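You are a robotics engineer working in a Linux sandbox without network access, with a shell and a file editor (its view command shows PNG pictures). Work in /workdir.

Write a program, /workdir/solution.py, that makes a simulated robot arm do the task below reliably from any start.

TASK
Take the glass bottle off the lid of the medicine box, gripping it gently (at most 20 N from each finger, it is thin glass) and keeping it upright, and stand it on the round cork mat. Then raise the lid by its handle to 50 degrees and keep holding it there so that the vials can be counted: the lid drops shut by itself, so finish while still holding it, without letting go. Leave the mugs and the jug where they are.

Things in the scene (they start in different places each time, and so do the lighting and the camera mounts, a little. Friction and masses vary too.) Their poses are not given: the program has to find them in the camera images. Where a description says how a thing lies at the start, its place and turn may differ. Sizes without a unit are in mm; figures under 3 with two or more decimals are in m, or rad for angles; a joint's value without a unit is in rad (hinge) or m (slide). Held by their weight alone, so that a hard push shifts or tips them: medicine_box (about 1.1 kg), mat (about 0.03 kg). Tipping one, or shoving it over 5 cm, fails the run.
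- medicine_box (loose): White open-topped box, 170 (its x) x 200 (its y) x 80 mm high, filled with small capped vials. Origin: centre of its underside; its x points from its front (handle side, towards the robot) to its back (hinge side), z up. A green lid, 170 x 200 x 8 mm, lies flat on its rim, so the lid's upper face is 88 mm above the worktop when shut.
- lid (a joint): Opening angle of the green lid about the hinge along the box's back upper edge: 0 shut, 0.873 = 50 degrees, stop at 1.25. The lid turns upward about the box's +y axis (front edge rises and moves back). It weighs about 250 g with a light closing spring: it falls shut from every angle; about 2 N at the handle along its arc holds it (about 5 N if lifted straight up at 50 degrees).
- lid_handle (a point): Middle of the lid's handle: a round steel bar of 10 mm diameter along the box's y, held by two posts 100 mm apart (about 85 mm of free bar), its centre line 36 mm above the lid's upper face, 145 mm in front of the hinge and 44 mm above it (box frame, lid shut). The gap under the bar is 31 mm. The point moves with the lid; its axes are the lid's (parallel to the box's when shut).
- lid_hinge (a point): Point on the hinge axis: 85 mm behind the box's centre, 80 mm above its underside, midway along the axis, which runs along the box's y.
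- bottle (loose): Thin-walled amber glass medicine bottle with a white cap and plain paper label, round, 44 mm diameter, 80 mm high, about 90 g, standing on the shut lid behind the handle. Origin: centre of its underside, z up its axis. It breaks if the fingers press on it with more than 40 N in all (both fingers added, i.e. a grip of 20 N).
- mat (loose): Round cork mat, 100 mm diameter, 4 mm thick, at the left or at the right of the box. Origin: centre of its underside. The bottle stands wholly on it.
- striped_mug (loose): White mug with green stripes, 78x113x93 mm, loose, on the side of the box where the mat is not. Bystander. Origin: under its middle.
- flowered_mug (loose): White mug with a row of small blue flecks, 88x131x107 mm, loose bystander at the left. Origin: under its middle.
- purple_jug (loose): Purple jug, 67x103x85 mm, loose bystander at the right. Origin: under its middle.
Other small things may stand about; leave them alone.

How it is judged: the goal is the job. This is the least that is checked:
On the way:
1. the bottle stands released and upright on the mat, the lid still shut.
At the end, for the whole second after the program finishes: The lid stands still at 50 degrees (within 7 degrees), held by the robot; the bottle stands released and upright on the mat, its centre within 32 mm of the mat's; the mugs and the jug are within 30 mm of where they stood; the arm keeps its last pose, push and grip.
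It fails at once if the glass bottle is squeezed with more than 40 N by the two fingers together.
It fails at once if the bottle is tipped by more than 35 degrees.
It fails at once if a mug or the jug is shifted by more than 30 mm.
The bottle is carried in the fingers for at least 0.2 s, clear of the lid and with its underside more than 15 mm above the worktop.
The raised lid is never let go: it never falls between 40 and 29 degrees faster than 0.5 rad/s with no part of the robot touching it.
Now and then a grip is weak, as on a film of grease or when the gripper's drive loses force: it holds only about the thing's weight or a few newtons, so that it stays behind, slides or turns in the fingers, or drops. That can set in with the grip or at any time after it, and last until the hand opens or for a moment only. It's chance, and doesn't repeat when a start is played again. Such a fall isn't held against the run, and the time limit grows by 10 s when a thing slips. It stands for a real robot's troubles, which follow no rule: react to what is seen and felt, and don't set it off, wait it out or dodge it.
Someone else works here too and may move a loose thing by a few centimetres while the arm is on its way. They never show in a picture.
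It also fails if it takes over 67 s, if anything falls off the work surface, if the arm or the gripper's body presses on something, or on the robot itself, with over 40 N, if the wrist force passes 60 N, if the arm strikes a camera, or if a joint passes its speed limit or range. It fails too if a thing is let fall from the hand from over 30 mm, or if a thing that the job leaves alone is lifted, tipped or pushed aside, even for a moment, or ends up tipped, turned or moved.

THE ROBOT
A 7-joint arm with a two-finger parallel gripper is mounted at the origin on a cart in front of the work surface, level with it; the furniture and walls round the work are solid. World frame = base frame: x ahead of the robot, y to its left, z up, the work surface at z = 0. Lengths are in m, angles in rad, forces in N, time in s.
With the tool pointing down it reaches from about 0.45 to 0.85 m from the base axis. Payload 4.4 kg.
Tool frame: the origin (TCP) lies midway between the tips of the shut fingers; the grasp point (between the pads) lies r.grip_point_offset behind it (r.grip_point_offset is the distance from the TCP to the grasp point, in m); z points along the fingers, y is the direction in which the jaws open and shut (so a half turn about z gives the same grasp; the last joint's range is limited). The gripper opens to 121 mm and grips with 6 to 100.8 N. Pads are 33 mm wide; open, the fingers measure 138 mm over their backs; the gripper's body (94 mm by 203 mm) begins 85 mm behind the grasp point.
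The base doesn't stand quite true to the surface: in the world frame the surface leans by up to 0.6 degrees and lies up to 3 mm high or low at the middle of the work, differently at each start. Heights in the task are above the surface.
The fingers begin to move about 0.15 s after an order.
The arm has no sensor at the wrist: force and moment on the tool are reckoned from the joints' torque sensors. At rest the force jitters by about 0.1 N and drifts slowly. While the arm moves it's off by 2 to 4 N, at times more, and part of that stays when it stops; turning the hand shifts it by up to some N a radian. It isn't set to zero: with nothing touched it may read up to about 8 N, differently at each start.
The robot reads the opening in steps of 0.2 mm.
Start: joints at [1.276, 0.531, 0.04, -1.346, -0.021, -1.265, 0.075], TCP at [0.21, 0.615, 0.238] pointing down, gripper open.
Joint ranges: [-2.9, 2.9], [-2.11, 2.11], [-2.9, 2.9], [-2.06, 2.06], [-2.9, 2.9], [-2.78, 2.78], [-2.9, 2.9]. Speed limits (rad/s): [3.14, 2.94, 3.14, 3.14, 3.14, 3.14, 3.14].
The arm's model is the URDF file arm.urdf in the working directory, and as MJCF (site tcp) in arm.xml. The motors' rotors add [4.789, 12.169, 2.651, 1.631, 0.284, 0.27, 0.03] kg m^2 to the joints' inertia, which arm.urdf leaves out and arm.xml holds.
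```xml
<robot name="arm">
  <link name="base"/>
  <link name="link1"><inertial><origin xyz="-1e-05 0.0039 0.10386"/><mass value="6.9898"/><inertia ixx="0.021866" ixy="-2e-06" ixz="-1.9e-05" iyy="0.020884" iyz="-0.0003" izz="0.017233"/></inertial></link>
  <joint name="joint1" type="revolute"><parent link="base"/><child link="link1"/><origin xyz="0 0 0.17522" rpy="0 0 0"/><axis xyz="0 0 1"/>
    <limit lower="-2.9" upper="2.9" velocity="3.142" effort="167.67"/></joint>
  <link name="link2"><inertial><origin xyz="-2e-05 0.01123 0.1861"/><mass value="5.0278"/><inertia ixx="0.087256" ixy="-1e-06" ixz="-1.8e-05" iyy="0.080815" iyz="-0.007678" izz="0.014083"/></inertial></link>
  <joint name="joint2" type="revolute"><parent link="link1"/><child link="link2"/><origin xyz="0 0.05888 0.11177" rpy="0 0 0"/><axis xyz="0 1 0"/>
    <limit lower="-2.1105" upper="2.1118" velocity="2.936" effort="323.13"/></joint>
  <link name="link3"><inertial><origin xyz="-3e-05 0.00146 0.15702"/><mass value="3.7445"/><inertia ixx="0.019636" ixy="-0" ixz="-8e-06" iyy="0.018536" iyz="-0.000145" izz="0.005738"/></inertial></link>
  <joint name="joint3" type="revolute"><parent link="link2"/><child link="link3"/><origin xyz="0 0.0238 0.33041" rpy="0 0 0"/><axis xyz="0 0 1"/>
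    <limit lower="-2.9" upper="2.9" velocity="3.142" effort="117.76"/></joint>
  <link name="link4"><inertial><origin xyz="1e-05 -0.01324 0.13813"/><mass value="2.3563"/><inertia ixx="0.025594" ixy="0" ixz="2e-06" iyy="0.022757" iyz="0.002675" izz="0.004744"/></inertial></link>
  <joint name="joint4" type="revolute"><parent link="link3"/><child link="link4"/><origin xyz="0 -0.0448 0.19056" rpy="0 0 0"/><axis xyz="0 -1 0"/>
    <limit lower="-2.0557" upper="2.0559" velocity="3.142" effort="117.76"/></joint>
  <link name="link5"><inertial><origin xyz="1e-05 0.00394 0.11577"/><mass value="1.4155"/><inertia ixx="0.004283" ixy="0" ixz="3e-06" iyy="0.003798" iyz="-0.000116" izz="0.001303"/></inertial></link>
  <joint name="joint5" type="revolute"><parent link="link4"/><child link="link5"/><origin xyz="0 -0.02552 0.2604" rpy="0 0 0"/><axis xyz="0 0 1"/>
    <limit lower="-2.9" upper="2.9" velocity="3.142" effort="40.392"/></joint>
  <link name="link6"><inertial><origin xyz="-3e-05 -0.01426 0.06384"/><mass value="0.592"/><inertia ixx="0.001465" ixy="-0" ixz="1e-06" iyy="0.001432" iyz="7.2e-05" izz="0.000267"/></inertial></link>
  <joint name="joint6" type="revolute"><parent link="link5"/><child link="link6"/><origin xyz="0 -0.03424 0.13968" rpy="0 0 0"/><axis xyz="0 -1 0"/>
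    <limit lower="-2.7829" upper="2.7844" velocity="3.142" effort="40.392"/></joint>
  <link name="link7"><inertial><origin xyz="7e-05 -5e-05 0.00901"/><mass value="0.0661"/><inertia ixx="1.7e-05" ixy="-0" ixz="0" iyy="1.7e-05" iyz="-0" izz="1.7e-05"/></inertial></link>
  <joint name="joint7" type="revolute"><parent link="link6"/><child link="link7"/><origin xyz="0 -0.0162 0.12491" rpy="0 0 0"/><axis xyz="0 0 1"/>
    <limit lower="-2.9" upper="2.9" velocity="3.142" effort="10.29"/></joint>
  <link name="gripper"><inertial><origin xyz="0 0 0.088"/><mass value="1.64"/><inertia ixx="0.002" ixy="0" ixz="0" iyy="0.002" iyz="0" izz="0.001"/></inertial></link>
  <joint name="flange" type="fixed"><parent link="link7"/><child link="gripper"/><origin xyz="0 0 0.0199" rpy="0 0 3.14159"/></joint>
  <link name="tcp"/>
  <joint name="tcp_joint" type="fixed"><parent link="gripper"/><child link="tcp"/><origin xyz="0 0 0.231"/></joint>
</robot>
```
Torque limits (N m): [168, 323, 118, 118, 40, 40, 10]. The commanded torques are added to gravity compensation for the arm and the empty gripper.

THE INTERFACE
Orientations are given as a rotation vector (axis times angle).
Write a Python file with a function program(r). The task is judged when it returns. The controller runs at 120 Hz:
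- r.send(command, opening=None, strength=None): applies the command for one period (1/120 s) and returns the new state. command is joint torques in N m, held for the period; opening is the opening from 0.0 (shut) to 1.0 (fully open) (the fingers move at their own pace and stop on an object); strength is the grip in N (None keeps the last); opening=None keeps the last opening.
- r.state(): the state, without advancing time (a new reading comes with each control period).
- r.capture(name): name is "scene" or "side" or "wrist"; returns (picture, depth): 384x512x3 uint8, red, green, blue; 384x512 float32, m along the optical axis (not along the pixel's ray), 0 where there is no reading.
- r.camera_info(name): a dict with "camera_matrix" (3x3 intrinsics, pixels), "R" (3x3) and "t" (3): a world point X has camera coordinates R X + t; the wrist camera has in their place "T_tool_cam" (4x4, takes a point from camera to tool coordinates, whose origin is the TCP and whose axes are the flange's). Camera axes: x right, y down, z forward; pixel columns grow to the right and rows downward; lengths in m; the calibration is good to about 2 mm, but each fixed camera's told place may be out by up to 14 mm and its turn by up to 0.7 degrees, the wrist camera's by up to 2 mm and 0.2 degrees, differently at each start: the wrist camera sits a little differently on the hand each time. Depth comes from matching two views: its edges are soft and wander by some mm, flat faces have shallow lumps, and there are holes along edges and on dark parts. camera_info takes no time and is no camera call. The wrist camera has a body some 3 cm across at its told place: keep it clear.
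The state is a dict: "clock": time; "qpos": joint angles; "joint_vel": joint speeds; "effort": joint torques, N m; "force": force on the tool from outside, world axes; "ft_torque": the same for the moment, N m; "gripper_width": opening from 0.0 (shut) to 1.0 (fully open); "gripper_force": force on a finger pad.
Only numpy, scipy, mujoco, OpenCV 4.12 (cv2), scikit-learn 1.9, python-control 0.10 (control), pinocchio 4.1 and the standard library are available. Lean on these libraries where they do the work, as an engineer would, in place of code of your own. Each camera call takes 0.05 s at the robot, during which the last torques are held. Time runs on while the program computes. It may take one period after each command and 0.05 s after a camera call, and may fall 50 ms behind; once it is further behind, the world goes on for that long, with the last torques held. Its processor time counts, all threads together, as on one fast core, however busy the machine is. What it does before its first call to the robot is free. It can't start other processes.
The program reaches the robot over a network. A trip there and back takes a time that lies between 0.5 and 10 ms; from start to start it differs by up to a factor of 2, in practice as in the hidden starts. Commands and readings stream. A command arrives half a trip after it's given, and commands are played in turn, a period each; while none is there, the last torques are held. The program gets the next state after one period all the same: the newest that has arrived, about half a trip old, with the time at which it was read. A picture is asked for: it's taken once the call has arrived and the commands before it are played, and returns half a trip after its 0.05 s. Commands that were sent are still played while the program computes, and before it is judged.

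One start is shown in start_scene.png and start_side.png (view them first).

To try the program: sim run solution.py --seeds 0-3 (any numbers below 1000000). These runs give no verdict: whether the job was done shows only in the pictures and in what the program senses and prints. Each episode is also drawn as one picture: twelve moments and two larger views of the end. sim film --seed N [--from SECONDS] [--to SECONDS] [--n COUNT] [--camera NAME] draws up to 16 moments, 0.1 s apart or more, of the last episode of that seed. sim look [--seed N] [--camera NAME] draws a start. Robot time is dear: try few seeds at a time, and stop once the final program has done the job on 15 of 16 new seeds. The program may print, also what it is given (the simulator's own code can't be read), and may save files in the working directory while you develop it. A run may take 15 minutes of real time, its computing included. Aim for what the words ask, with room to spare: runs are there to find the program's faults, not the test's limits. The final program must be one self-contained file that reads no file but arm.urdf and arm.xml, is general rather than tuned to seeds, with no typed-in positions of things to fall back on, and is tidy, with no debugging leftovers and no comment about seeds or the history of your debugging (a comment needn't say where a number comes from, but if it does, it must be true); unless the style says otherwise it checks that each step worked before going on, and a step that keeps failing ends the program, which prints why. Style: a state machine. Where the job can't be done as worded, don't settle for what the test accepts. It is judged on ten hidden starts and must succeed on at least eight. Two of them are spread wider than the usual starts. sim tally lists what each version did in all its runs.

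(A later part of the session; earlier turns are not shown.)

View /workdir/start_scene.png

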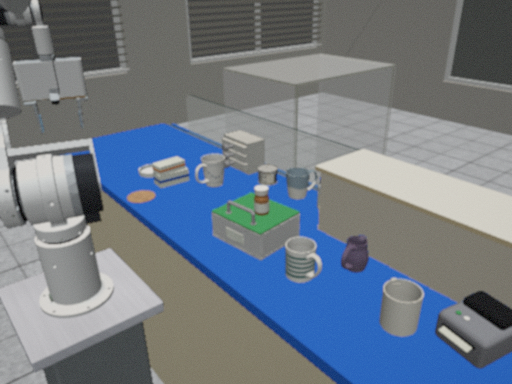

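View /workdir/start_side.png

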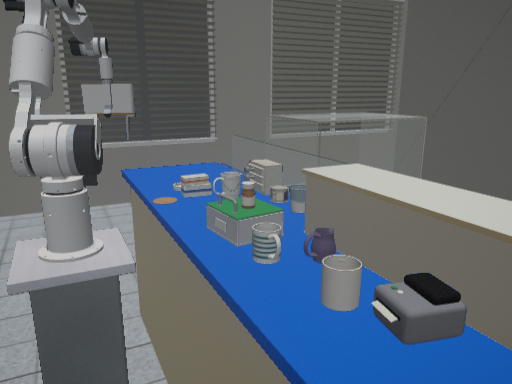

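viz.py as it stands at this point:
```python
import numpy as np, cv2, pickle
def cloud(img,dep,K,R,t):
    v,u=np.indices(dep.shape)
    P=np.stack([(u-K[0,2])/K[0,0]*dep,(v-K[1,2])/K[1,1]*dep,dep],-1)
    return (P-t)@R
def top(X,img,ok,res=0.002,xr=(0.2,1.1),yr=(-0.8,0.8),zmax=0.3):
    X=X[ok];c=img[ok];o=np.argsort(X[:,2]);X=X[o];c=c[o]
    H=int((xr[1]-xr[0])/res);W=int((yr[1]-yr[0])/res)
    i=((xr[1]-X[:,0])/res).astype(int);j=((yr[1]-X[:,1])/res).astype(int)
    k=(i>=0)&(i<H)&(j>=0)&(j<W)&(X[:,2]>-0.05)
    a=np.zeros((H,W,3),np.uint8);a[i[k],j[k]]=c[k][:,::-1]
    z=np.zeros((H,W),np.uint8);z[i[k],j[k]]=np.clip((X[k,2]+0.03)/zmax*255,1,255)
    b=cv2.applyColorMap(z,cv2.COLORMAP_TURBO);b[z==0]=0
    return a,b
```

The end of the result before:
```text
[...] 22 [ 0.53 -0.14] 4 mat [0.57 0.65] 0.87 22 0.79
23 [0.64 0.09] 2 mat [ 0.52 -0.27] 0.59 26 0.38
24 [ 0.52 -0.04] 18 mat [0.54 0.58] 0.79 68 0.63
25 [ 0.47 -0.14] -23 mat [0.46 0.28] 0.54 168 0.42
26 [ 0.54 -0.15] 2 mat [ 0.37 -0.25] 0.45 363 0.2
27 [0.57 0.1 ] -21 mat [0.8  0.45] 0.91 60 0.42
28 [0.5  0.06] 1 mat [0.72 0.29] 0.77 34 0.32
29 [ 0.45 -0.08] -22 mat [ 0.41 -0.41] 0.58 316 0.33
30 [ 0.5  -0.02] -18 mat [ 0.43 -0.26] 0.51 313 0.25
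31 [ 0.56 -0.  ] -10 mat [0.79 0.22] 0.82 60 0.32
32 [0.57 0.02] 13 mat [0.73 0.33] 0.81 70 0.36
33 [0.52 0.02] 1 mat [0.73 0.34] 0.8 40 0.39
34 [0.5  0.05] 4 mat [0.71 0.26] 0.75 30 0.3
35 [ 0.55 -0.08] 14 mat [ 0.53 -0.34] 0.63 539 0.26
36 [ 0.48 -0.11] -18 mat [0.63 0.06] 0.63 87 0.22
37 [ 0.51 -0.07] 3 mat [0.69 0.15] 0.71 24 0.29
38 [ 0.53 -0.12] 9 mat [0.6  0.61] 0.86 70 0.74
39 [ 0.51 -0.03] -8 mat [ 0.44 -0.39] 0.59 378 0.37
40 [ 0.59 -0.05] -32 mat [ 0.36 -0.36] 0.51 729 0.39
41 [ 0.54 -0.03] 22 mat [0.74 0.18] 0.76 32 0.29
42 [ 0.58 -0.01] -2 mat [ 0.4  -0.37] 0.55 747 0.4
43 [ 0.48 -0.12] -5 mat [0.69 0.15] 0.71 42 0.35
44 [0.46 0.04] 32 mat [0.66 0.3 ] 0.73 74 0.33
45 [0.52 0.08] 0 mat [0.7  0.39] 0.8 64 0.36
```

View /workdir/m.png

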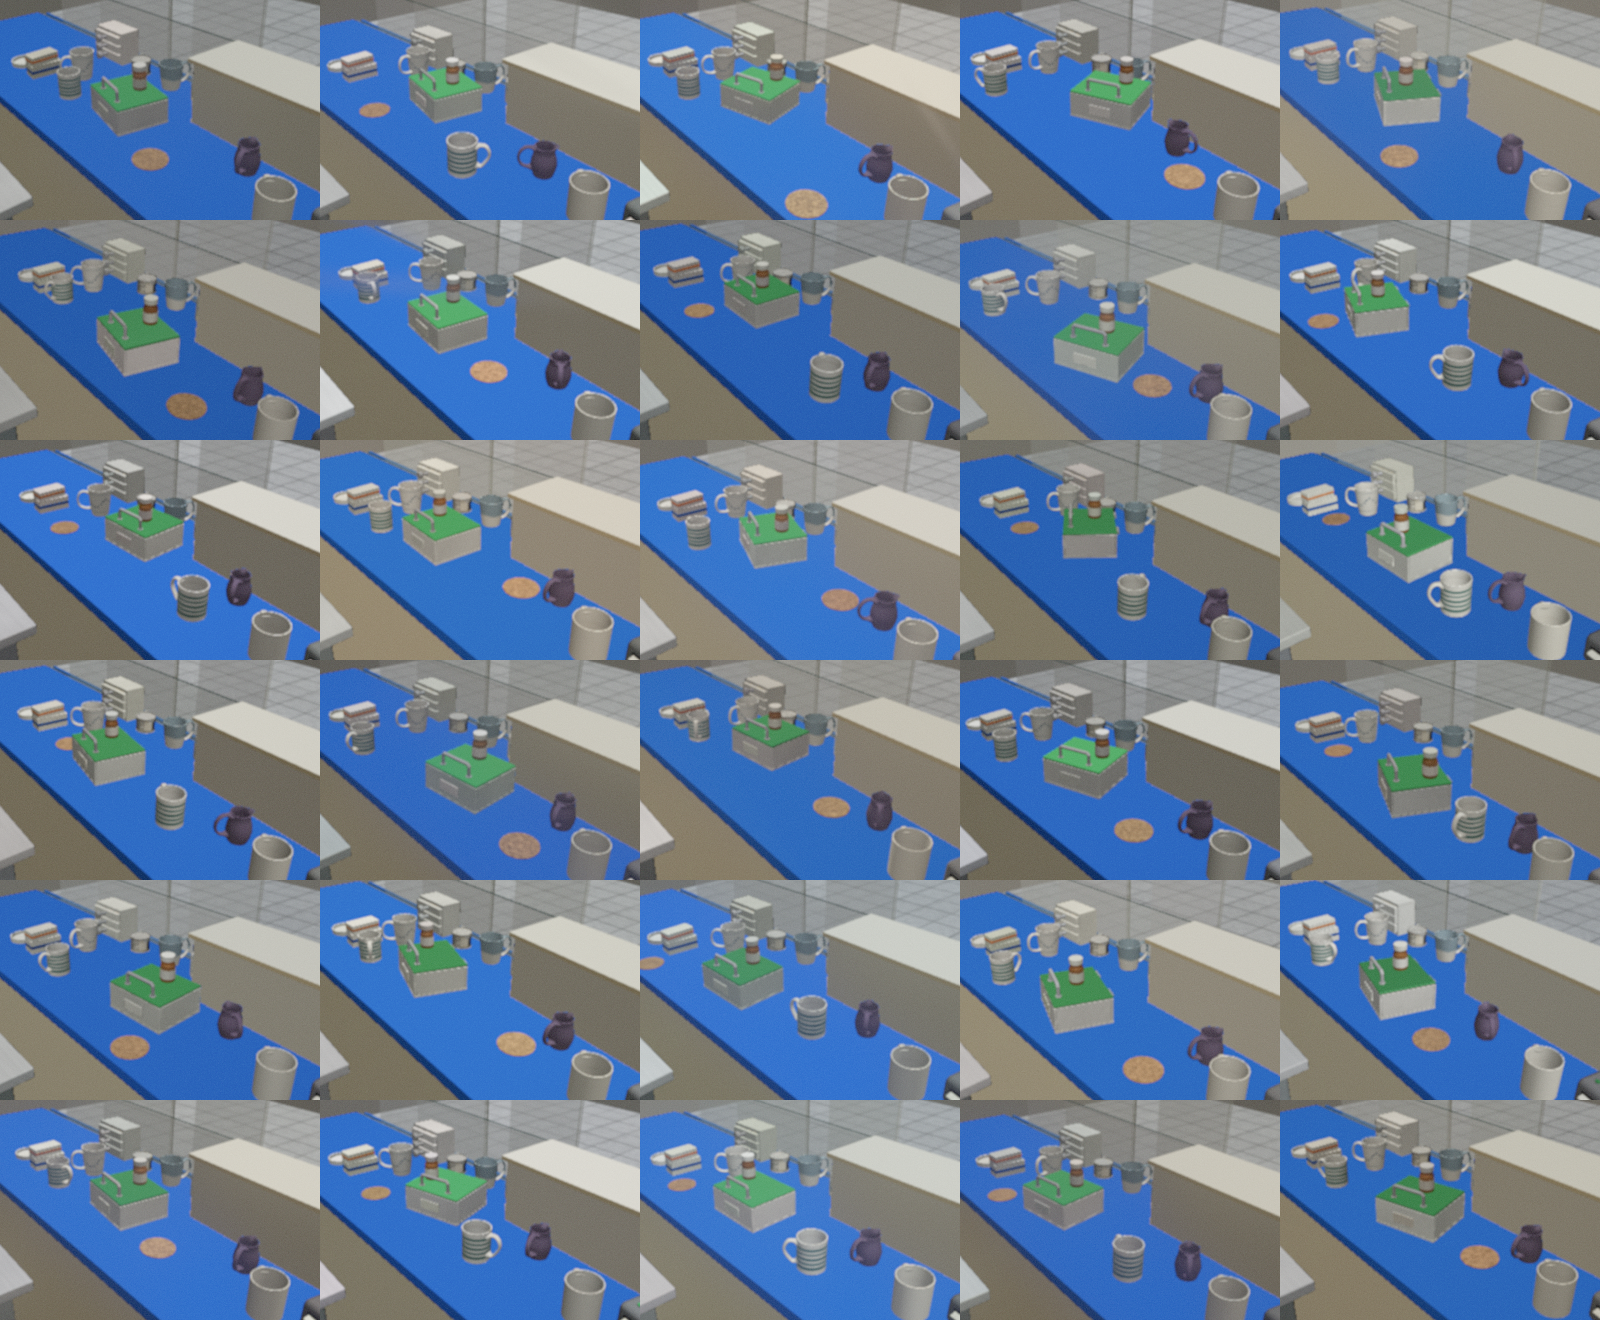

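```bash
cd /workdir; cat > probe1.py <<'E'
import numpy as np, pickle, mujoco, cv2
from scipy.spatial.transform import Rotation as Rot
m=mujoco.MjModel.from_xml_path('arm.xml');d=mujoco.MjData(m);DT=1/120
def fk(q):
    d.qpos[:]=q;mujoco.mj_kinematics(m,d);mujoco.mj_comPos(m,d);J=np.zeros((6,7));mujoco.mj_jacSite(m,d,J[:3],J[3:],0)
    return d.site_xpos[0].copy(),d.site_xmat[0].reshape(3,3).copy(),J
def ik(p,R,q,n=2):
    q=q.copy()
    for _ in range(n):
        p0,R0,J=fk(q);e=np.r_[p-p0,cv2.Rodrigues(R@R0.T)[0].ravel()]
        k=[0,1,3,4,5,6];q[k]+=np.linalg.solve(J[:,k],e)
    return q
def down(y):c,s=np.cos(y),np.sin(y);return np.array([[c,s,0],[s,-c,0],[0,0,-1.]])
m.opt.gravity[:]=0
def program(r):
    log=[];caps=[];S=dict(s=r.state(),I=np.zeros(7));S['q']=S['s']['qpos'].copy();S['v']=np.zeros(7)
    def step(q,**k):
        s=S['s'];v=(q-S['q'])/DT;a=(v-S['v'])/DT;e=S['q']-s['qpos']
        S['I']+=e*DT*1000
        d.qpos[:]=s['qpos'];d.qvel[:]=v;mujoco.mj_fwdPosition(m,d);mujoco.mj_fwdVelocity(m,d)
        d.qacc[:]=a+324*e+30*(S['v']-s['joint_vel'])+S['I'];tau=np.zeros(7);mujoco.mj_mulM(m,d,tau,d.qacc);tau+=d.qfrc_bias
        log.append(np.r_[s['clock'],S['q'],s['qpos'],s['joint_vel'],tau,s['effort'],s['force'],s['gripper_width'],s['gripper_force']])
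        S['s']=r.send(tau,**k);S['q']=q;S['v']=v
    def move(p,R,T):
        p0,R0,_=fk(S['q']);w=cv2.Rodrigues(R@R0.T)[0];n=int(T/DT)
        for i in range(1,n+1):
            u=i/n;u=u**3*(10-15*u+6*u*u);step(ik(p0+u*(np.array(p)-p0),cv2.Rodrigues(w*u)[0]@R0,S['q']))
    def wait(T,**k):
        for i in range(int(T/DT)):step(S['q'],**k)
    def cap(n='wrist'):
        wait(0.4);c=r.capture(n);S['s']=r.state();p,R,_=fk(S['s']['qpos']);caps.append((n,c,r.camera_info(n),p,R));wait(0.1)
        return c
    im,dep=cap('scene');ci=r.camera_info('scene');K=ci['camera_matrix'];v,u=np.indices(dep.shape)
    X=(np.stack([(u-K[0,2])/K[0,0]*dep,(v-K[1,2])/K[1,1]*dep,dep],-1)-ci['t'])@ci['R'];h=cv2.cvtColor(im,cv2.COLOR_RGB2HSV)
    g=(h[...,0]>50)&(h[...,0]<80)&(h[...,1]>100)&(abs(X[...,2]-0.088)<0.03);c=np.median(X[g],0);print(c)
    wait(.1)
    move([0.45,0.3,0.33],down(0.5),1.5);cap()
    move([c[0]-0.02,c[1],0.33],down(0),1.3);cap()
    move([c[0]+0.02,c[1],0.21],down(0),1.0);cap()
    move([c[0]-0.05,c[1],0.21],down(1.4),1.5);cap()
    wait(1.0,opening=0.0,strength=12);cap();wait(1.0,opening=0.5);cap()
    pickle.dump((np.array(log),caps),open('data/p1_%d.pkl'%(1000*c[0]),'wb'))
E
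sim run probe1.py --seeds 14; ls data pics | grep -v look
```

```text
seed 14: ran (12.56 s)
  peaks (forces smoothed over 0.04 s; joint_speed as a share of its limit): {'wrist_N': 2.67, 'joint_speed': 0.59}
  printed:
    [ 0.49141677 -0.15279469  0.09652486]
seed 14 drawn, picture: /workdir/pics/film_2_14.png
1 run
data:
p0.pkl
p1_491.pkl

pics:
film_2_14.png
```

```bash
cd /workdir; python3 -c "
from viz import *
L,caps=pickle.load(open('data/p1_491.pkl','rb'))
np.set_printoptions(precision=2,suppress=True,linewidth=200)
for l in L[::18]: print('%.2f'%l[0],(l[1:8]-l[8:15])*1e3,l[22:29],l[36:39],l[39]*121,l[40])
print('vel noise',L[-40:,15:22].std(0)*1e3,'pos',L[-40:,8:15].std(0)*1e3,'tau',L[-40:,22:29].std(0))
print(np.unique(np.diff(L[:,0]).round(4),return_counts=True))
ims=[c[1][0][:,:,::-1] for c in caps[1:]]
ds=[cv2.applyColorMap(np.clip(c[1][1]*400,0,255).astype(np.uint8),cv2.COLORMAP_TURBO) for c in caps[1:]]
cv2.imwrite('m.png',np.vstack([np.hstack(ims[:3]),np.hstack(ds[:3]),np.hstack(ims[3:]),np.hstack(ds[3:])]))
"; python3 -c "import matplotlib"
```

View /workdir/m.png

View /workdir/pics/film_2_14.png

```text
0.00 [0. 0. 0. 0. 0. 0. 0.] [ 0.09  1.18 -0.31 -0.07  0.01  0.02 -0.  ] [ 1.67  0.72 -0.1 ] 120.90509412153234 0.0
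0.15 [-0.    0.   -0.   -0.    0.01 -0.    0.  ] [ 0.32 -0.52  0.15  0.08  0.01 -0.01  0.  ] [ 1.79  0.75 -0.15] 120.90509412153234 0.0
0.30 [-0.    0.01 -0.02 -0.    0.02 -0.    0.01] [ 0.37  0.23  0.31 -0.16  0.04  0.   -0.  ] [ 1.82  0.77 -0.06] 120.90509412153234 0.0
0.50 [-0.01 -0.   -0.02 -0.    0.02  0.02  0.01] [-0.15 -0.04  0.08 -0.01  0.01 -0.    0.  ] [ 1.93  0.77 -0.05] 120.90509412153234 0.0
0.65 [-0.01 -0.   -0.01  0.    0.02  0.01  0.01] [-0.    0.87  0.06 -0.04 -0.01  0.01  0.  ] [ 1.87  0.82 -0.2 ] 120.90509412153234 0.0
0.80 [-1.07 -0.88 -0.06 -1.86  0.14  0.72  2.14] [ -9.85 -17.35  -1.94  -3.91  -0.29  -0.08   0.08] [ 0.25  2.48 -0.85] 120.90509412153234 0.0
0.95 [-1.28 -1.   -0.07 -2.33  0.93  4.14 10.96] [-13.08 -20.55  -2.34  -3.59  -0.21   0.44   0.2 ] [ 1.6   2.18 -1.33] 120.90509412153234 0.0
1.10 [-1.1  -0.6  -0.05 -1.45  2.55  4.23 10.89] [-12.95 -13.36  -2.18  -2.43   0.16   0.31   0.19] [ 0.81  2.58 -0.86] 120.90509412153234 0.0
1.25 [-0.92 -0.1  -0.03 -0.23  3.32  0.16  6.56] [-11.36  -3.07  -1.74  -0.73   0.3   -0.52   0.17] [ 0.79  1.96 -0.96] 120.90509412153234 0.0
1.40 [-0.55  0.35  0.01  0.83  2.02 -6.95  2.44] [-7.25  5.74 -0.9   0.51  0.44 -0.83  0.15] [ 2.04  0.88 -0.76] 120.90509412153234 0.0
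1.55 [-0.13  0.37  0.06  0.81  0.94 -5.4  -0.36] [-0.25  8.07  0.45  0.14  0.68 -0.6   0.13] [ 0.48  1.21 -0.33] 120.90509412153234 0.0
1.70 [ 0.38  0.41  0.08  3.66  0.76 -4.15 -1.39] [ 5.66  4.4   1.23  2.64  0.86 -0.47  0.13] [ 1.87 -0.12 -0.71] 120.90509412153234 0.0
1.85 [ 0.69  0.18  0.08  2.73  0.22 -2.34 -1.23] [ 8.26 -0.92  1.38  0.77  0.87 -0.43  0.13] [ 1.84 -0.82 -1.02] 120.90509412153234 0.0
2.00 [ 0.71  0.07  0.06  1.29 -0.11 -0.88 -0.94] [ 6.36 -2.95  1.14  0.69  0.79 -0.46  0.13] [ 1.42 -0.03 -0.55] 120.90509412153234 0.0
2.15 [ 0.31  0.15  0.01  0.62 -0.26 -0.31 -0.89] [-1.81 -2.67 -0.03  1.45  0.48 -0.56  0.12] [ 0.98  2.72 -0.85] 120.90509412153234 0.0
2.30 [ 0.32  0.15  0.02  0.33 -0.37 -0.21 -0.88] [-1.8  -3.96 -0.2   1.69  0.41 -0.58  0.12] [ 0.72  2.19 -0.79] 120.90509412153234 0.0
2.45 [ 0.33  0.16  0.01  0.18 -0.38 -0.21 -0.88] [-0.75 -2.5   0.28  1.66  0.51 -0.57  0.12] [ 0.31  2.79 -1.05] 120.90509412153234 0.0
2.65 [ 0.32  0.14  0.02  0.12 -0.38 -0.21 -0.9 ] [-1.28 -0.38  0.12  1.64  0.44 -0.57  0.11] [ 0.37  2.29 -0.95] 120.90509412153234 0.0
2.80 [-0.47 -0.39 -0.04 -1.76 -0.33  0.6  -1.7 ] [-12.28 -17.16  -1.95  -4.27   0.11  -0.66   0.07] [ 1.24  3.18 -0.87] 120.90509412153234 0.0
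2.95 [ -1.4   -0.94  -0.06  -4.3    0.33   7.4  -12.12] [-19.64 -22.48  -2.89  -5.11  -0.01   0.49  -0.17] [-0.53  3.72 -0.17] 120.90509412153234 0.0
3.10 [ -1.55  -0.49  -0.05  -2.85   0.58   8.52 -21.55] [-21.81  -7.7   -2.76  -2.55  -0.     0.38  -0.27] [ 1.4   4.25 -1.03] 120.90509412153234 0.0
3.25 [ -1.34   0.19  -0.    -0.95   0.59   4.92 -18.27] [-17.08  12.75  -1.7    0.46   0.25   0.38  -0.3 ] [ 0.83  3.02 -1.15] 120.90509412153234 0.0
3.40 [ -0.51   0.57   0.06   0.22   0.41   2.1  -13.11] [-3.9  18.82  0.13  1.9   0.57  0.48 -0.28] [ 1.7   1.56 -0.61] 120.90509412153234 0.0
3.55 [ 0.66  1.43  0.09  3.51 -0.07 -1.12 -6.63] [ 9.77 15.56  1.38  3.78  0.78  0.22 -0.21] [-0.07  0.14 -0.83] 120.90509412153234 0.0
3.70 [ 1.45  0.97  0.1   3.38 -1.14 -7.02  0.17] [15.07 -4.94  1.95  0.64  0.84 -0.83 -0.16] [ 0.55 -1.81 -1.59] 120.90509412153234 0.0
3.85 [ 1.4   0.26  0.09  1.7  -1.91 -7.64  4.74] [12.05 -9.02  1.91 -0.3   0.67 -0.69 -0.13] [ 1.46 -0.26 -1.39] 120.90509412153234 0.0
4.00 [ 0.78  0.19  0.02  0.77 -2.13 -4.32  5.91] [-1.58  2.24 -0.25  1.4   0.02 -0.53 -0.13] [ 1.39  2.59 -0.05] 120.90509412153234 0.0
4.15 [ 0.81  0.17  0.03  0.36 -2.13 -2.08  5.9 ] [-0.85  3.    0.17  1.47 -0.03 -0.56 -0.1 ] [ 1.74  2.69 -0.53] 120.90509412153234 0.0
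4.30 [ 0.8   0.12  0.03  0.2  -2.12 -1.07  5.9 ] [ 0.09  2.17  0.1   1.53 -0.16 -0.54 -0.07] [1.7  2.46 0.35] 120.90509412153234 0.0
4.50 [ 0.8   0.12  0.03  0.18 -2.12 -0.48  5.9 ] [ 0.24  2.83  0.01  1.81 -0.27 -0.55 -0.05] [1.92 2.03 0.36] 120.90509412153234 0.0
4.65 [ 0.99  0.17  0.04 -1.12 -2.16  1.91  6.12] [ 2.77 13.87  0.63 -3.16 -0.18  0.63 -0.01] [1.74 2.07 0.53] 120.90509412153234 0.0
4.80 [ 1.21  0.15  0.03 -4.14 -2.7   9.65  8.39] [ 3.23 15.86  0.6  -4.05 -0.41  1.3   0.07] [0.06 2.01 0.87] 120.90509412153234 0.0
4.95 [ 0.77  0.06  0.02 -2.86 -2.49  7.42 13.41] [ 2.42 12.81  0.75 -2.39 -0.42  1.    0.17] [0.57 1.46 0.94] 120.90509412153234 0.0
5.10 [ 0.41 -0.08  0.02 -1.34 -1.49  4.04 11.55] [ 2.61  1.12  0.52 -0.83 -0.48  0.61  0.15] [ 0.94  1.6  -0.86] 120.90509412153234 0.0
5.25 [ 0.09 -0.3   0.   -0.47 -0.74  1.5   6.38] [ 2.55 -7.89  0.35  0.07 -0.48  0.31  0.14] [ 2.57  2.46 -1.69] 120.90509412153234 0.0
5.40 [-0.04 -0.37 -0.01 -0.07 -0.4  -0.05  2.67] [ 2.31 -9.94  0.1  -0.18 -0.53  0.15  0.14] [ 1.44  1.18 -1.66] 120.90509412153234 0.0
5.55 [ 0.01 -0.06  0.   -0.02 -0.1  -0.44  0.7 ] [ 2.85  2.05  0.63 -1.48 -0.43  0.54  0.14] [ 1.55  0.55 -0.9 ] 120.90509412153234 0.0
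5.70 [-0.04 -0.08  0.   -0.02 -0.1  -0.43  0.09] [ 2.63  0.59  0.29 -1.44 -0.49  0.52  0.14] [ 1.67  0.81 -1.46] 120.90509412153234 0.0
5.85 [-0.02 -0.08  0.   -0.03 -0.1  -0.43 -0.01] [ 2.34  0.79  0.37 -1.56 -0.45  0.48  0.14] [ 1.83  0.8  -1.46] 120.90509412153234 0.0
6.05 [-0.04 -0.08  0.01  0.01 -0.1  -0.43 -0.02] [ 2.5   2.8   0.45 -1.74 -0.48  0.45  0.14] [ 1.99  0.49 -1.17] 120.90509412153234 0.0
6.20 [-0.13 -0.38  0.01 -0.15 -0.03 -0.27 -3.85] [ 1.68 -5.66  0.29 -2.19 -0.47  0.44 -0.07] [ 2.28  1.28 -1.05] 120.90509412153234 0.0
6.35 [ -1.18  -1.07  -0.    -0.39   0.86   0.74 -26.14] [-2.65 -6.58 -0.82 -2.6  -0.48  0.55 -0.39] [ 0.31  1.8  -0.16] 120.90509412153234 0.0
6.50 [ -1.97  -0.78   0.    -0.29   1.45   0.86 -29.64] [-3.35 -7.03 -0.49 -2.43 -0.38  0.58 -0.49] [ 2.08  0.88 -1.36] 120.90509412153234 0.0
6.65 [ -1.33  -0.37   0.01  -0.24   2.1    0.58 -25.51] [-3.18 -6.22 -0.41 -2.28 -0.2   0.52 -0.54] [ 1.6   1.77 -0.37] 120.90509412153234 0.0
6.80 [ -0.74  -0.17   0.02  -0.1    2.9    0.42 -19.2 ] [-2.84 -3.4   0.09 -1.93  0.06  0.57 -0.53] [ 1.89  0.31 -0.33] 120.90509412153234 0.0
6.95 [ -0.38  -0.06   0.02   0.14   3.78   0.2  -11.18] [-2.48 -2.26 -0.01 -1.47  0.35  0.56 -0.45] [ 1.49  2.38 -0.34] 120.90509412153234 0.0
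7.10 [-0.22  0.11  0.02  0.23  4.21  0.05 -1.97] [-2.27  0.03  0.37 -1.07  0.51  0.58 -0.34] [0.77 1.47 0.08] 120.90509412153234 0.0
7.25 [-0.1   0.11  0.03  0.21  2.73 -0.07  7.  ] [-2.1  -0.33  0.29 -0.63  0.46  0.59 -0.21] [ 0.76  1.01 -1.53] 120.90509412153234 0.0
7.40 [-0.01  0.04  0.02  0.22  1.41 -0.07 13.68] [-2.06 -0.52  0.35 -0.88  0.45  0.62 -0.1 ] [ 1.39  1.14 -0.03] 120.90509412153234 0.0
7.55 [-0.03 -0.03  0.02  0.09  0.64 -0.17 15.78] [-2.24 -3.43  0.31 -1.32  0.44  0.56 -0.09] [ 1.26  1.33 -1.27] 120.90509412153234 0.0
7.70 [-0.04  0.01  0.02  0.05  0.18 -0.17 15.5 ] [-2.37 -2.85  0.38 -1.39  0.48  0.54 -0.05] [ 1.35  1.15 -1.71] 120.90509412153234 0.0
7.85 [ 0.01  0.    0.03  0.05  0.09 -0.17 15.48] [-2.3  -3.29  0.32 -1.64  0.51  0.54  0.02] [ 1.2   1.03 -1.54] 120.90509412153234 0.0
8.06 [ 0.04  0.02  0.03  0.05  0.1  -0.17 15.49] [-2.27 -2.11  0.03 -1.36  0.45  0.53  0.1 ] [ 1.42  0.96 -1.38] 120.90509412153234 0.0
8.21 [ 0.05  0.03  0.02  0.05  0.1  -0.17 15.38] [-1.79 -2.71  0.54 -1.49  0.51  0.51  0.16] [ 1.66  1.24 -1.29] 120.90509412153234 0.0
8.36 [ 0.04  0.06  0.02  0.06 -0.08 -0.17 10.4 ] [-2.58 -2.35  0.29 -1.7   0.46  0.5   0.14] [ 0.55  1.6  -0.24] 117.38358652575957 0.0
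8.51 [ 0.04  0.06  0.02  0.06 -0.13 -0.17  5.26] [-2.14 -3.52  0.16 -1.44  0.44  0.5   0.14] [0.83 1.86 0.13] 95.08070508586525 0.0
8.66 [ 0.04  0.05  0.02  0.06 -0.13 -0.17  2.29] [-2.04 -3.46  0.29 -1.28  0.44  0.52  0.14] [0.88 1.61 0.27] 70.43015191545574 0.0
8.81 [ 0.04  0.06  0.02  0.05 -0.13 -0.17  0.85] [-2.05 -2.15  0.39 -1.48  0.46  0.5   0.13] [ 0.93  1.71 -0.  ] 45.77959874504623 0.0
8.96 [ 0.04  0.06  0.03  0.06 -0.12 -0.17  0.33] [-2.1  -2.46  0.31 -1.37  0.44  0.48  0.14] [ 0.82  1.96 -0.21] 21.129045574636724 0.0
9.11 [ 0.05  0.05  0.03  0.05 -0.13 -0.17  0.13] [-2.   -1.75  0.44 -1.4   0.43  0.5   0.14] [ 0.98  1.78 -0.12] 1.878137384412153 0.0
9.26 [ 0.04  0.05  0.02  0.05 -0.13 -0.17  0.02] [-2.   -1.99  0.3  -1.45  0.44  0.47  0.14] [ 1.04  1.73 -0.16] 0.46953434610303824 0.0
9.41 [ 0.05  0.05  0.02  0.05 -0.13 -0.17  0.02] [-1.61 -2.79  0.34 -1.11  0.44  0.49  0.14] [ 0.98  1.78 -0.08] 0.46953434610303824 0.0
9.61 [ 0.05  0.06  0.02  0.06 -0.14 -0.17  0.03] [-1.88 -1.52  0.38 -1.39  0.43  0.46  0.14] [ 0.94  1.75 -0.  ] 0.46953434610303824 0.0
9.76 [ 0.05  0.05  0.02  0.05 -0.14 -0.18  0.03] [-2.09 -1.17  0.4  -1.24  0.4   0.45  0.14] [0.87 1.72 0.09] 0.46953434610303824 0.0
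9.91 [ 0.04  0.05  0.02  0.06 -0.14 -0.17  0.03] [-1.65 -2.11  0.36 -1.13  0.42  0.45  0.13] [ 0.85  1.71 -0.14] 3.9910419418758254 0.0
10.06 [ 0.05  0.06  0.02  0.05 -0.12 -0.17  0.02] [-1.75 -2.16  0.42 -1.31  0.41  0.45  0.14] [ 0.87  1.85 -0.14] 26.293923381770146 0.0
10.21 [ 0.04  0.06  0.02  0.05 -0.14 -0.17  0.04] [-2.05 -0.71  0.43 -1.31  0.38  0.43  0.14] [ 0.83  1.75 -0.12] 50.94447655217965 0.0
10.36 [ 0.04  0.04  0.02  0.05 -0.12 -0.17  0.02] [-2.   -1.02  0.33 -1.28  0.38  0.4   0.14] [ 0.86  1.71 -0.05] 60.100396301188894 0.0
10.51 [ 0.04  0.06  0.02  0.06 -0.12 -0.16  0.02] [-1.84 -1.05  0.3  -1.27  0.39  0.39  0.14] [ 0.83  1.7  -0.02] 60.56993064729194 0.0
10.66 [ 0.05  0.05  0.03  0.06 -0.14 -0.17  0.02] [-1.94 -0.34  0.35 -1.21  0.37  0.42  0.14] [ 0.87  1.64 -0.06] 60.56993064729194 0.0
10.81 [ 0.04  0.06  0.02  0.05 -0.13 -0.17  0.03] [-1.34 -1.16  0.27 -1.32  0.37  0.37  0.14] [ 0.76  1.73 -0.08] 60.56993064729194 0.0
10.96 [ 0.06  0.05  0.02  0.06 -0.13 -0.16  0.04] [-1.73 -0.91  0.7  -0.99  0.37  0.41  0.14] [ 0.93  1.69 -0.01] 60.56993064729194 0.0
11.16 [ 0.05  0.05  0.03  0.05 -0.13 -0.17  0.02] [-2.3  -0.99  0.13 -0.97  0.29  0.41  0.14] [ 0.79  1.74 -0.09] 60.56993064729194 0.0
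vel noise [1.49 1.39 1.35 1.56 1.37 1.33 1.43] pos [0.   0.01 0.   0.   0.01 0.01 0.01] tau [0.27 0.63 0.14 0.12 0.02 0.02 0.  ]
(array([0.01, 0.01, 0.06, 0.07]), array([864, 436,   6,   1]))
```

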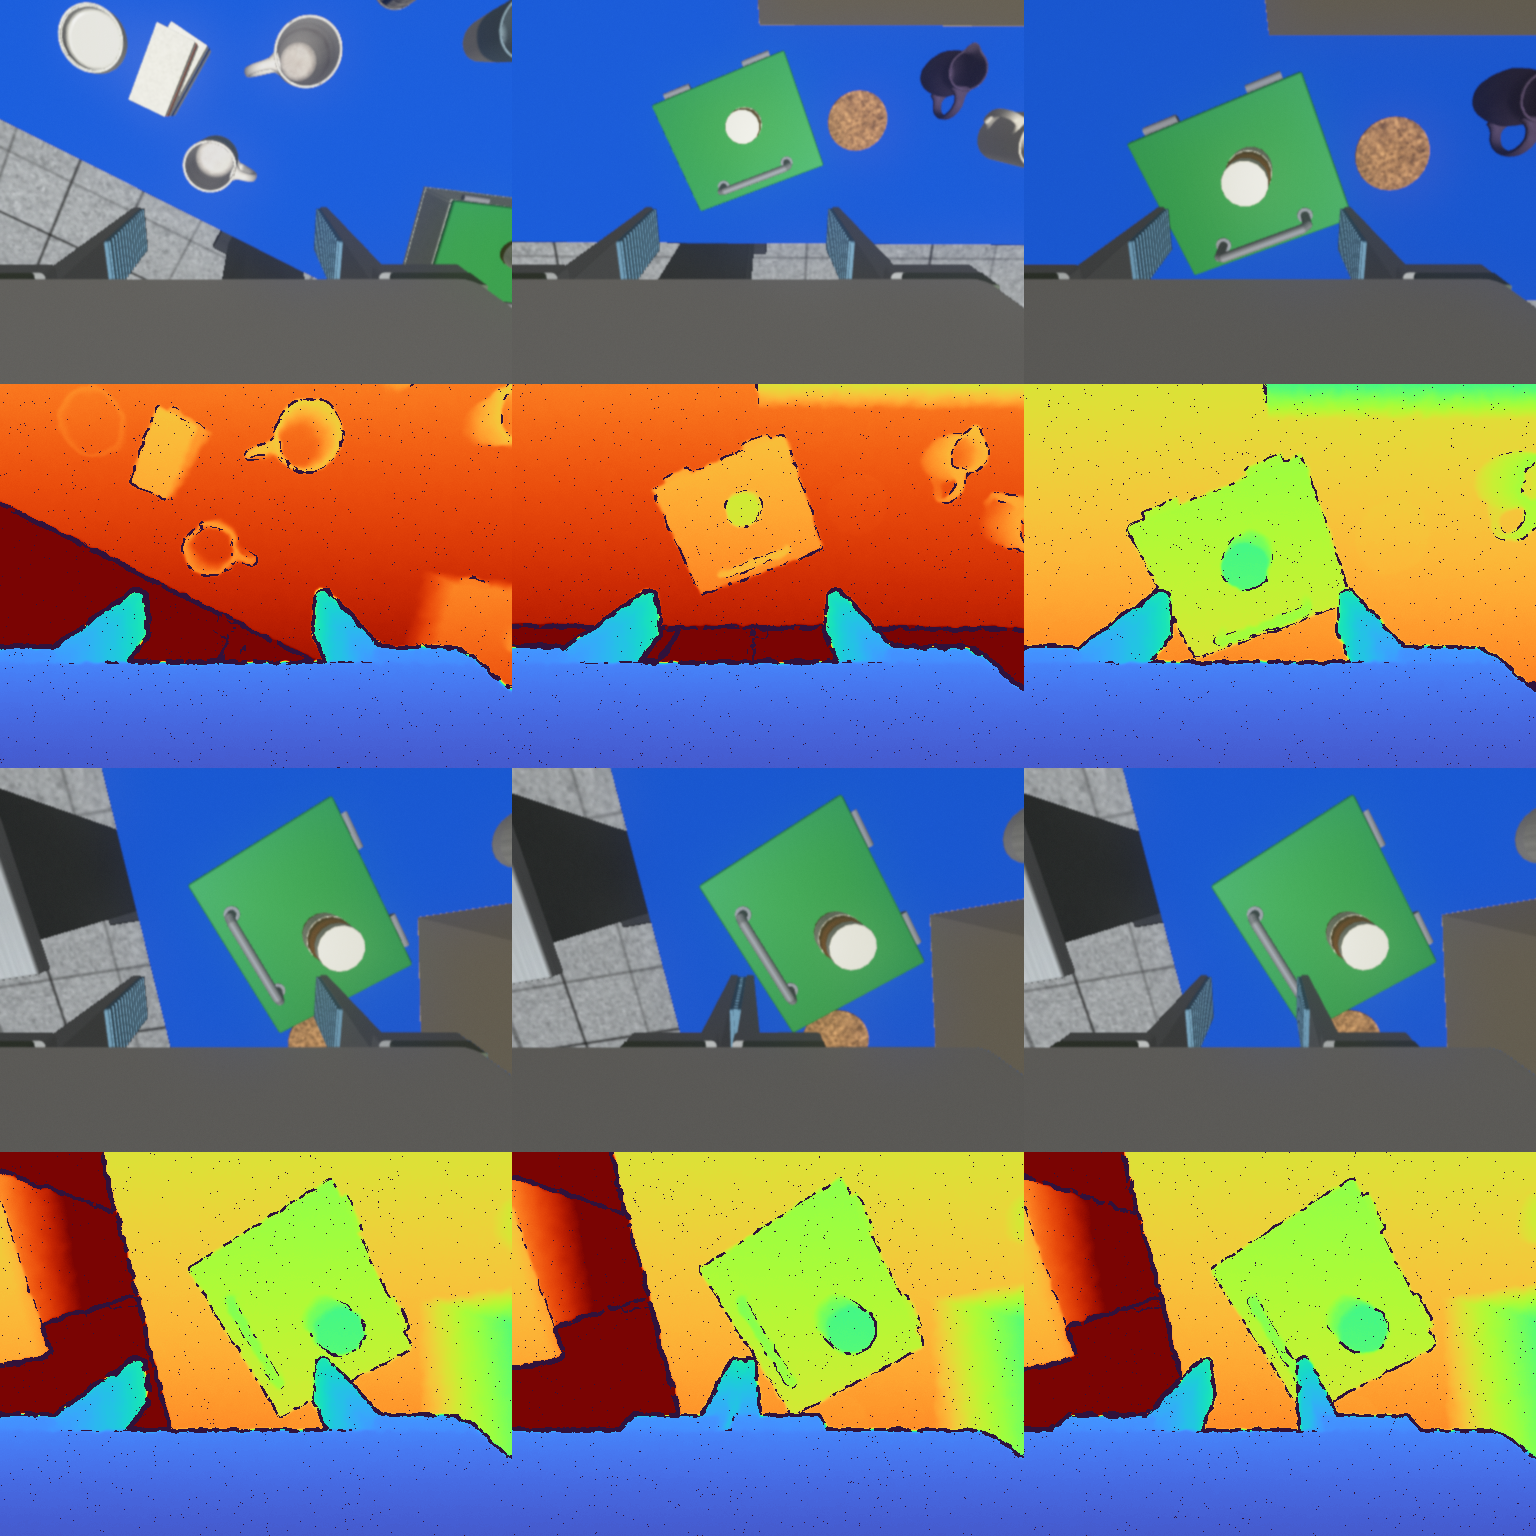

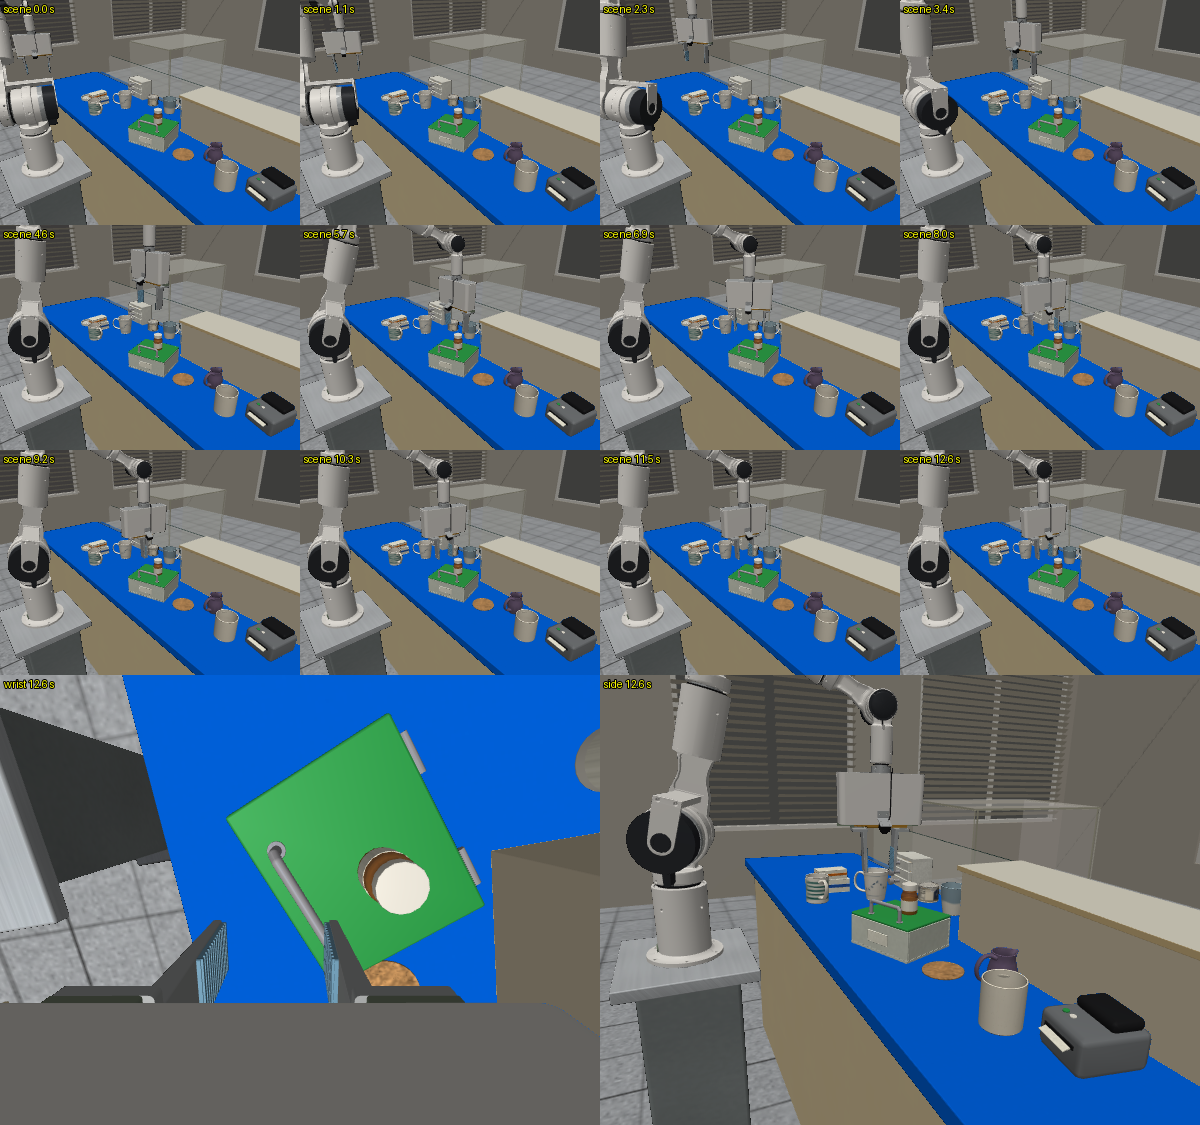

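```bash
cd /workdir; cat > an1.py <<'E'
from viz import *
import mujoco
from scipy.signal import savgol_filter as sg
L,caps=pickle.load(open('data/p1_491.pkl','rb'))
np.set_printoptions(precision=4,suppress=True,linewidth=200)
m=mujoco.MjModel.from_xml_path('arm.xml');d=mujoco.MjData(m);m.opt.gravity[:]=0;m.opt.disableflags|=mujoco.mjtDisableBit.mjDSBL_CONSTRAINT
q=L[:,8:15];v=sg(L[:,15:22],11,2,axis=0);a=sg(L[:,15:22],11,2,deriv=1,delta=1/120,axis=0);tau=np.roll(sg(L[:,22:29],11,2,axis=0),1,0)
res=[]
for i in range(len(q)):
    d.qpos[:]=q[i];d.qvel[:]=v[i];d.qacc[:]=a[i];mujoco.mj_inverse(m,d);res.append(tau[i]-d.qfrc_inverse)
res=np.array(res)
for j in range(7):
    k=abs(v[:,j])>0.02
    if k.sum()>20:
        A=np.c_[np.sign(v[k,j]),v[k,j],np.ones(k.sum()),a[k,j]];x=np.linalg.lstsq(A,res[k,j],rcond=None)[0];print(j+1,x,(A@x-res[k,j]).std(),k.sum())
for n,(im,dep),ci,p,R in caps[2:]:
    T=ci['T_tool_cam'];Rc=R@T[:3,:3];C=p+R@T[:3,3];K=ci['camera_matrix']
    X=cloud(im,dep,K,Rc.T,-Rc.T@C);h=cv2.cvtColor(im,cv2.COLOR_RGB2HSV);ok=dep>0.24
    def plane(mk):
        mk=cv2.erode(mk.astype(np.uint8),np.ones((7,7)))>0;P=X[mk&ok];A=np.c_[P[:,:2]-[.5,-.15],np.ones(len(P))];x=np.linalg.lstsq(A,P[:,2],rcond=None)[0];return x,(A@x-P[:,2]).std()
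    g=(h[...,0]>50)&(h[...,0]<80)&(h[...,1]>80)&ok
    tb=plane((abs(h[...,0]-110.)<10)&(h[...,1]>150)&(abs(X[...,2])<0.015));ld=plane(g)
    cp=(h[...,1]<50)&(h[...,2]>180)&(abs(X[...,2]-0.168)<0.01)&ok
    print('table',tb,'lid',ld,'cap',np.median(X[cp],0))
    vv,uu=np.indices(dep.shape);D=np.stack([(uu-K[0,2])/K[0,0],(vv-K[1,2])/K[1,1],np.ones(dep.shape)],-1)@Rc.T
    def at(mk,z):dd=D[mk];return (C+dd*((z-C[2])/dd[:,2:]))[:,:2].astype(np.float32)
    print('  rect',cv2.minAreaRect(at(cv2.morphologyEx(((h[...,0]>50)&(h[...,0]<80)&(h[...,1]>80)).astype(np.uint8),cv2.MORPH_OPEN,np.ones((3,3)))>0,ld[0][2])),'cap',cv2.minEnclosingCircle(at(cp,ld[0][2]+.08)))
n,(im,dep),ci,p,R=caps[3];T=ci['T_tool_cam'];X=cloud(im,dep,ci['camera_matrix'],T[:3,:3].T,-T[:3,:3].T@T[:3,3]);P=X[(dep>0)&(dep<0.25)&(X[...,2]<0.005)]
for z in np.arange(0,-0.16,-0.01):
    Q=P[(P[:,2]<z)&(P[:,2]>z-0.01)&(P[:,1]>0)]
    if len(Q):print('%.2f'%z,np.percentile(Q[:,0],[2,98]),np.percentile(Q[:,1],[2,98]))
cv2.imwrite('m.png',np.hstack([cv2.resize(caps[4][1][0][100:280,240:420,::-1],None,fx=4,fy=4),cv2.resize(cv2.imread('pics/film_2_14.png')[750:990,780:1020],None,fx=3,fy=3)]))
E
python3 an1.py
```

View /workdir/m.png

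```text
1 [ 2.4488  2.9721  0.0488 -0.0498] 0.1388145141761637 472
2 [ 3.2144  4.9413  0.0009 -0.0061] 0.3282933262210015 507
4 [1.5359 1.2308 0.0174 0.0034] 0.06169601726466087 524
5 [ 0.4191  2.0586 -0.0004  0.0232] 0.006093523794951698 35
6 [ 0.5536  0.4266 -0.0016  0.0022] 0.008967878119885886 407
7 [0.138  0.2077 0.0004 0.0029] 0.002630515881476869 466
table (array([ 0.0048, -0.0018, -0.0006]), np.float64(0.0010826706702913352)) lid (array([ 0.0101, -0.    ,  0.0871]), np.float64(0.0009328245627430574)) cap [ 0.5354 -0.1415  0.1673]
  rect ((0.516915500164032, -0.13138249516487122), (0.167412668466568, 0.19691820442676544), 21.407455444335938) cap ((0.5349072217941284, -0.14133889973163605), 0.019321732223033905)
table (array([ 0.0049, -0.002 , -0.0003]), np.float64(0.0008925864477614626)) lid (array([0.0091, 0.0001, 0.0873]), np.float64(0.0007731758123130541)) cap [ 0.5344 -0.1418  0.1677]
  rect ((0.5170194506645203, -0.13147756457328796), (0.1674434244632721, 0.1974460780620575), 21.40269660949707) cap ((0.5340122580528259, -0.1421060860157013), 0.019562549889087677)
table (array([ 0.0027, -0.003 , -0.0004]), np.float64(0.0008961586939380237)) lid (array([ 0.007 , -0.0006,  0.0872]), np.float64(0.0007788511162005463)) cap [ 0.5333 -0.1415  0.1675]
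  rect ((0.5162003636360168, -0.1324847936630249), (0.1676919311285019, 0.1972762942314148), 21.555444717407227) cap ((0.533358097076416, -0.14229781925678253), 0.019353369250893593)
table (array([ 0.0027, -0.003 , -0.0004]), np.float64(0.000898188386297338)) lid (array([ 0.007 , -0.0006,  0.0872]), np.float64(0.000774693939996176)) cap [ 0.5334 -0.1415  0.1675]
  rect ((0.5163362622261047, -0.1327214390039444), (0.1681351363658905, 0.19776010513305664), 21.446191787719727) cap ((0.5331846475601196, -0.1420687735080719), 0.01929040625691414)
table (array([ 0.0029, -0.0029, -0.0004]), np.float64(0.0009011697370708353)) lid (array([ 0.0069, -0.0007,  0.0873]), np.float64(0.0007866169585643157)) cap [ 0.5333 -0.1413  0.1675]
  rect ((0.5164046287536621, -0.1326684057712555), (0.1678721308708191, 0.19773992896080017), 21.51105499267578) cap ((0.533302366733551, -0.14220236241817474), 0.019379321485757828)
0.00 [-0.0329  0.0164] [0.0453 0.0785]
-0.01 [-0.0301  0.0166] [0.059  0.0715]
-0.02 [-0.0184  0.0166] [0.0594 0.0764]
-0.03 [-0.0148  0.0163] [0.0596 0.0997]
-0.04 [-0.0112  0.0169] [0.0595 0.0738]
-0.05 [-0.0064  0.0171] [0.0597 0.0715]
-0.06 [-0.0022  0.0164] [0.0586 0.0933]
-0.07 [0.0024 0.017 ] [0.0353 0.1139]
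-0.08 [0.0074 0.018 ] [0.0099 0.1081]
-0.09 [0.0103 0.0229] [0.0086 0.1126]
-0.10 [0.0192 0.0241] [0.022 0.097]
-0.11 [0.0232 0.0279] [0.0027 0.0944]
-0.12 [0.0266 0.0283] [0.0017 0.0881]
-0.13 [0.0268 0.0286] [0.0016 0.0856]
-0.14 [0.0269 0.0288] [0.0017 0.0786]
-0.15 [0.027  0.0291] [0.0015 0.0712]
```

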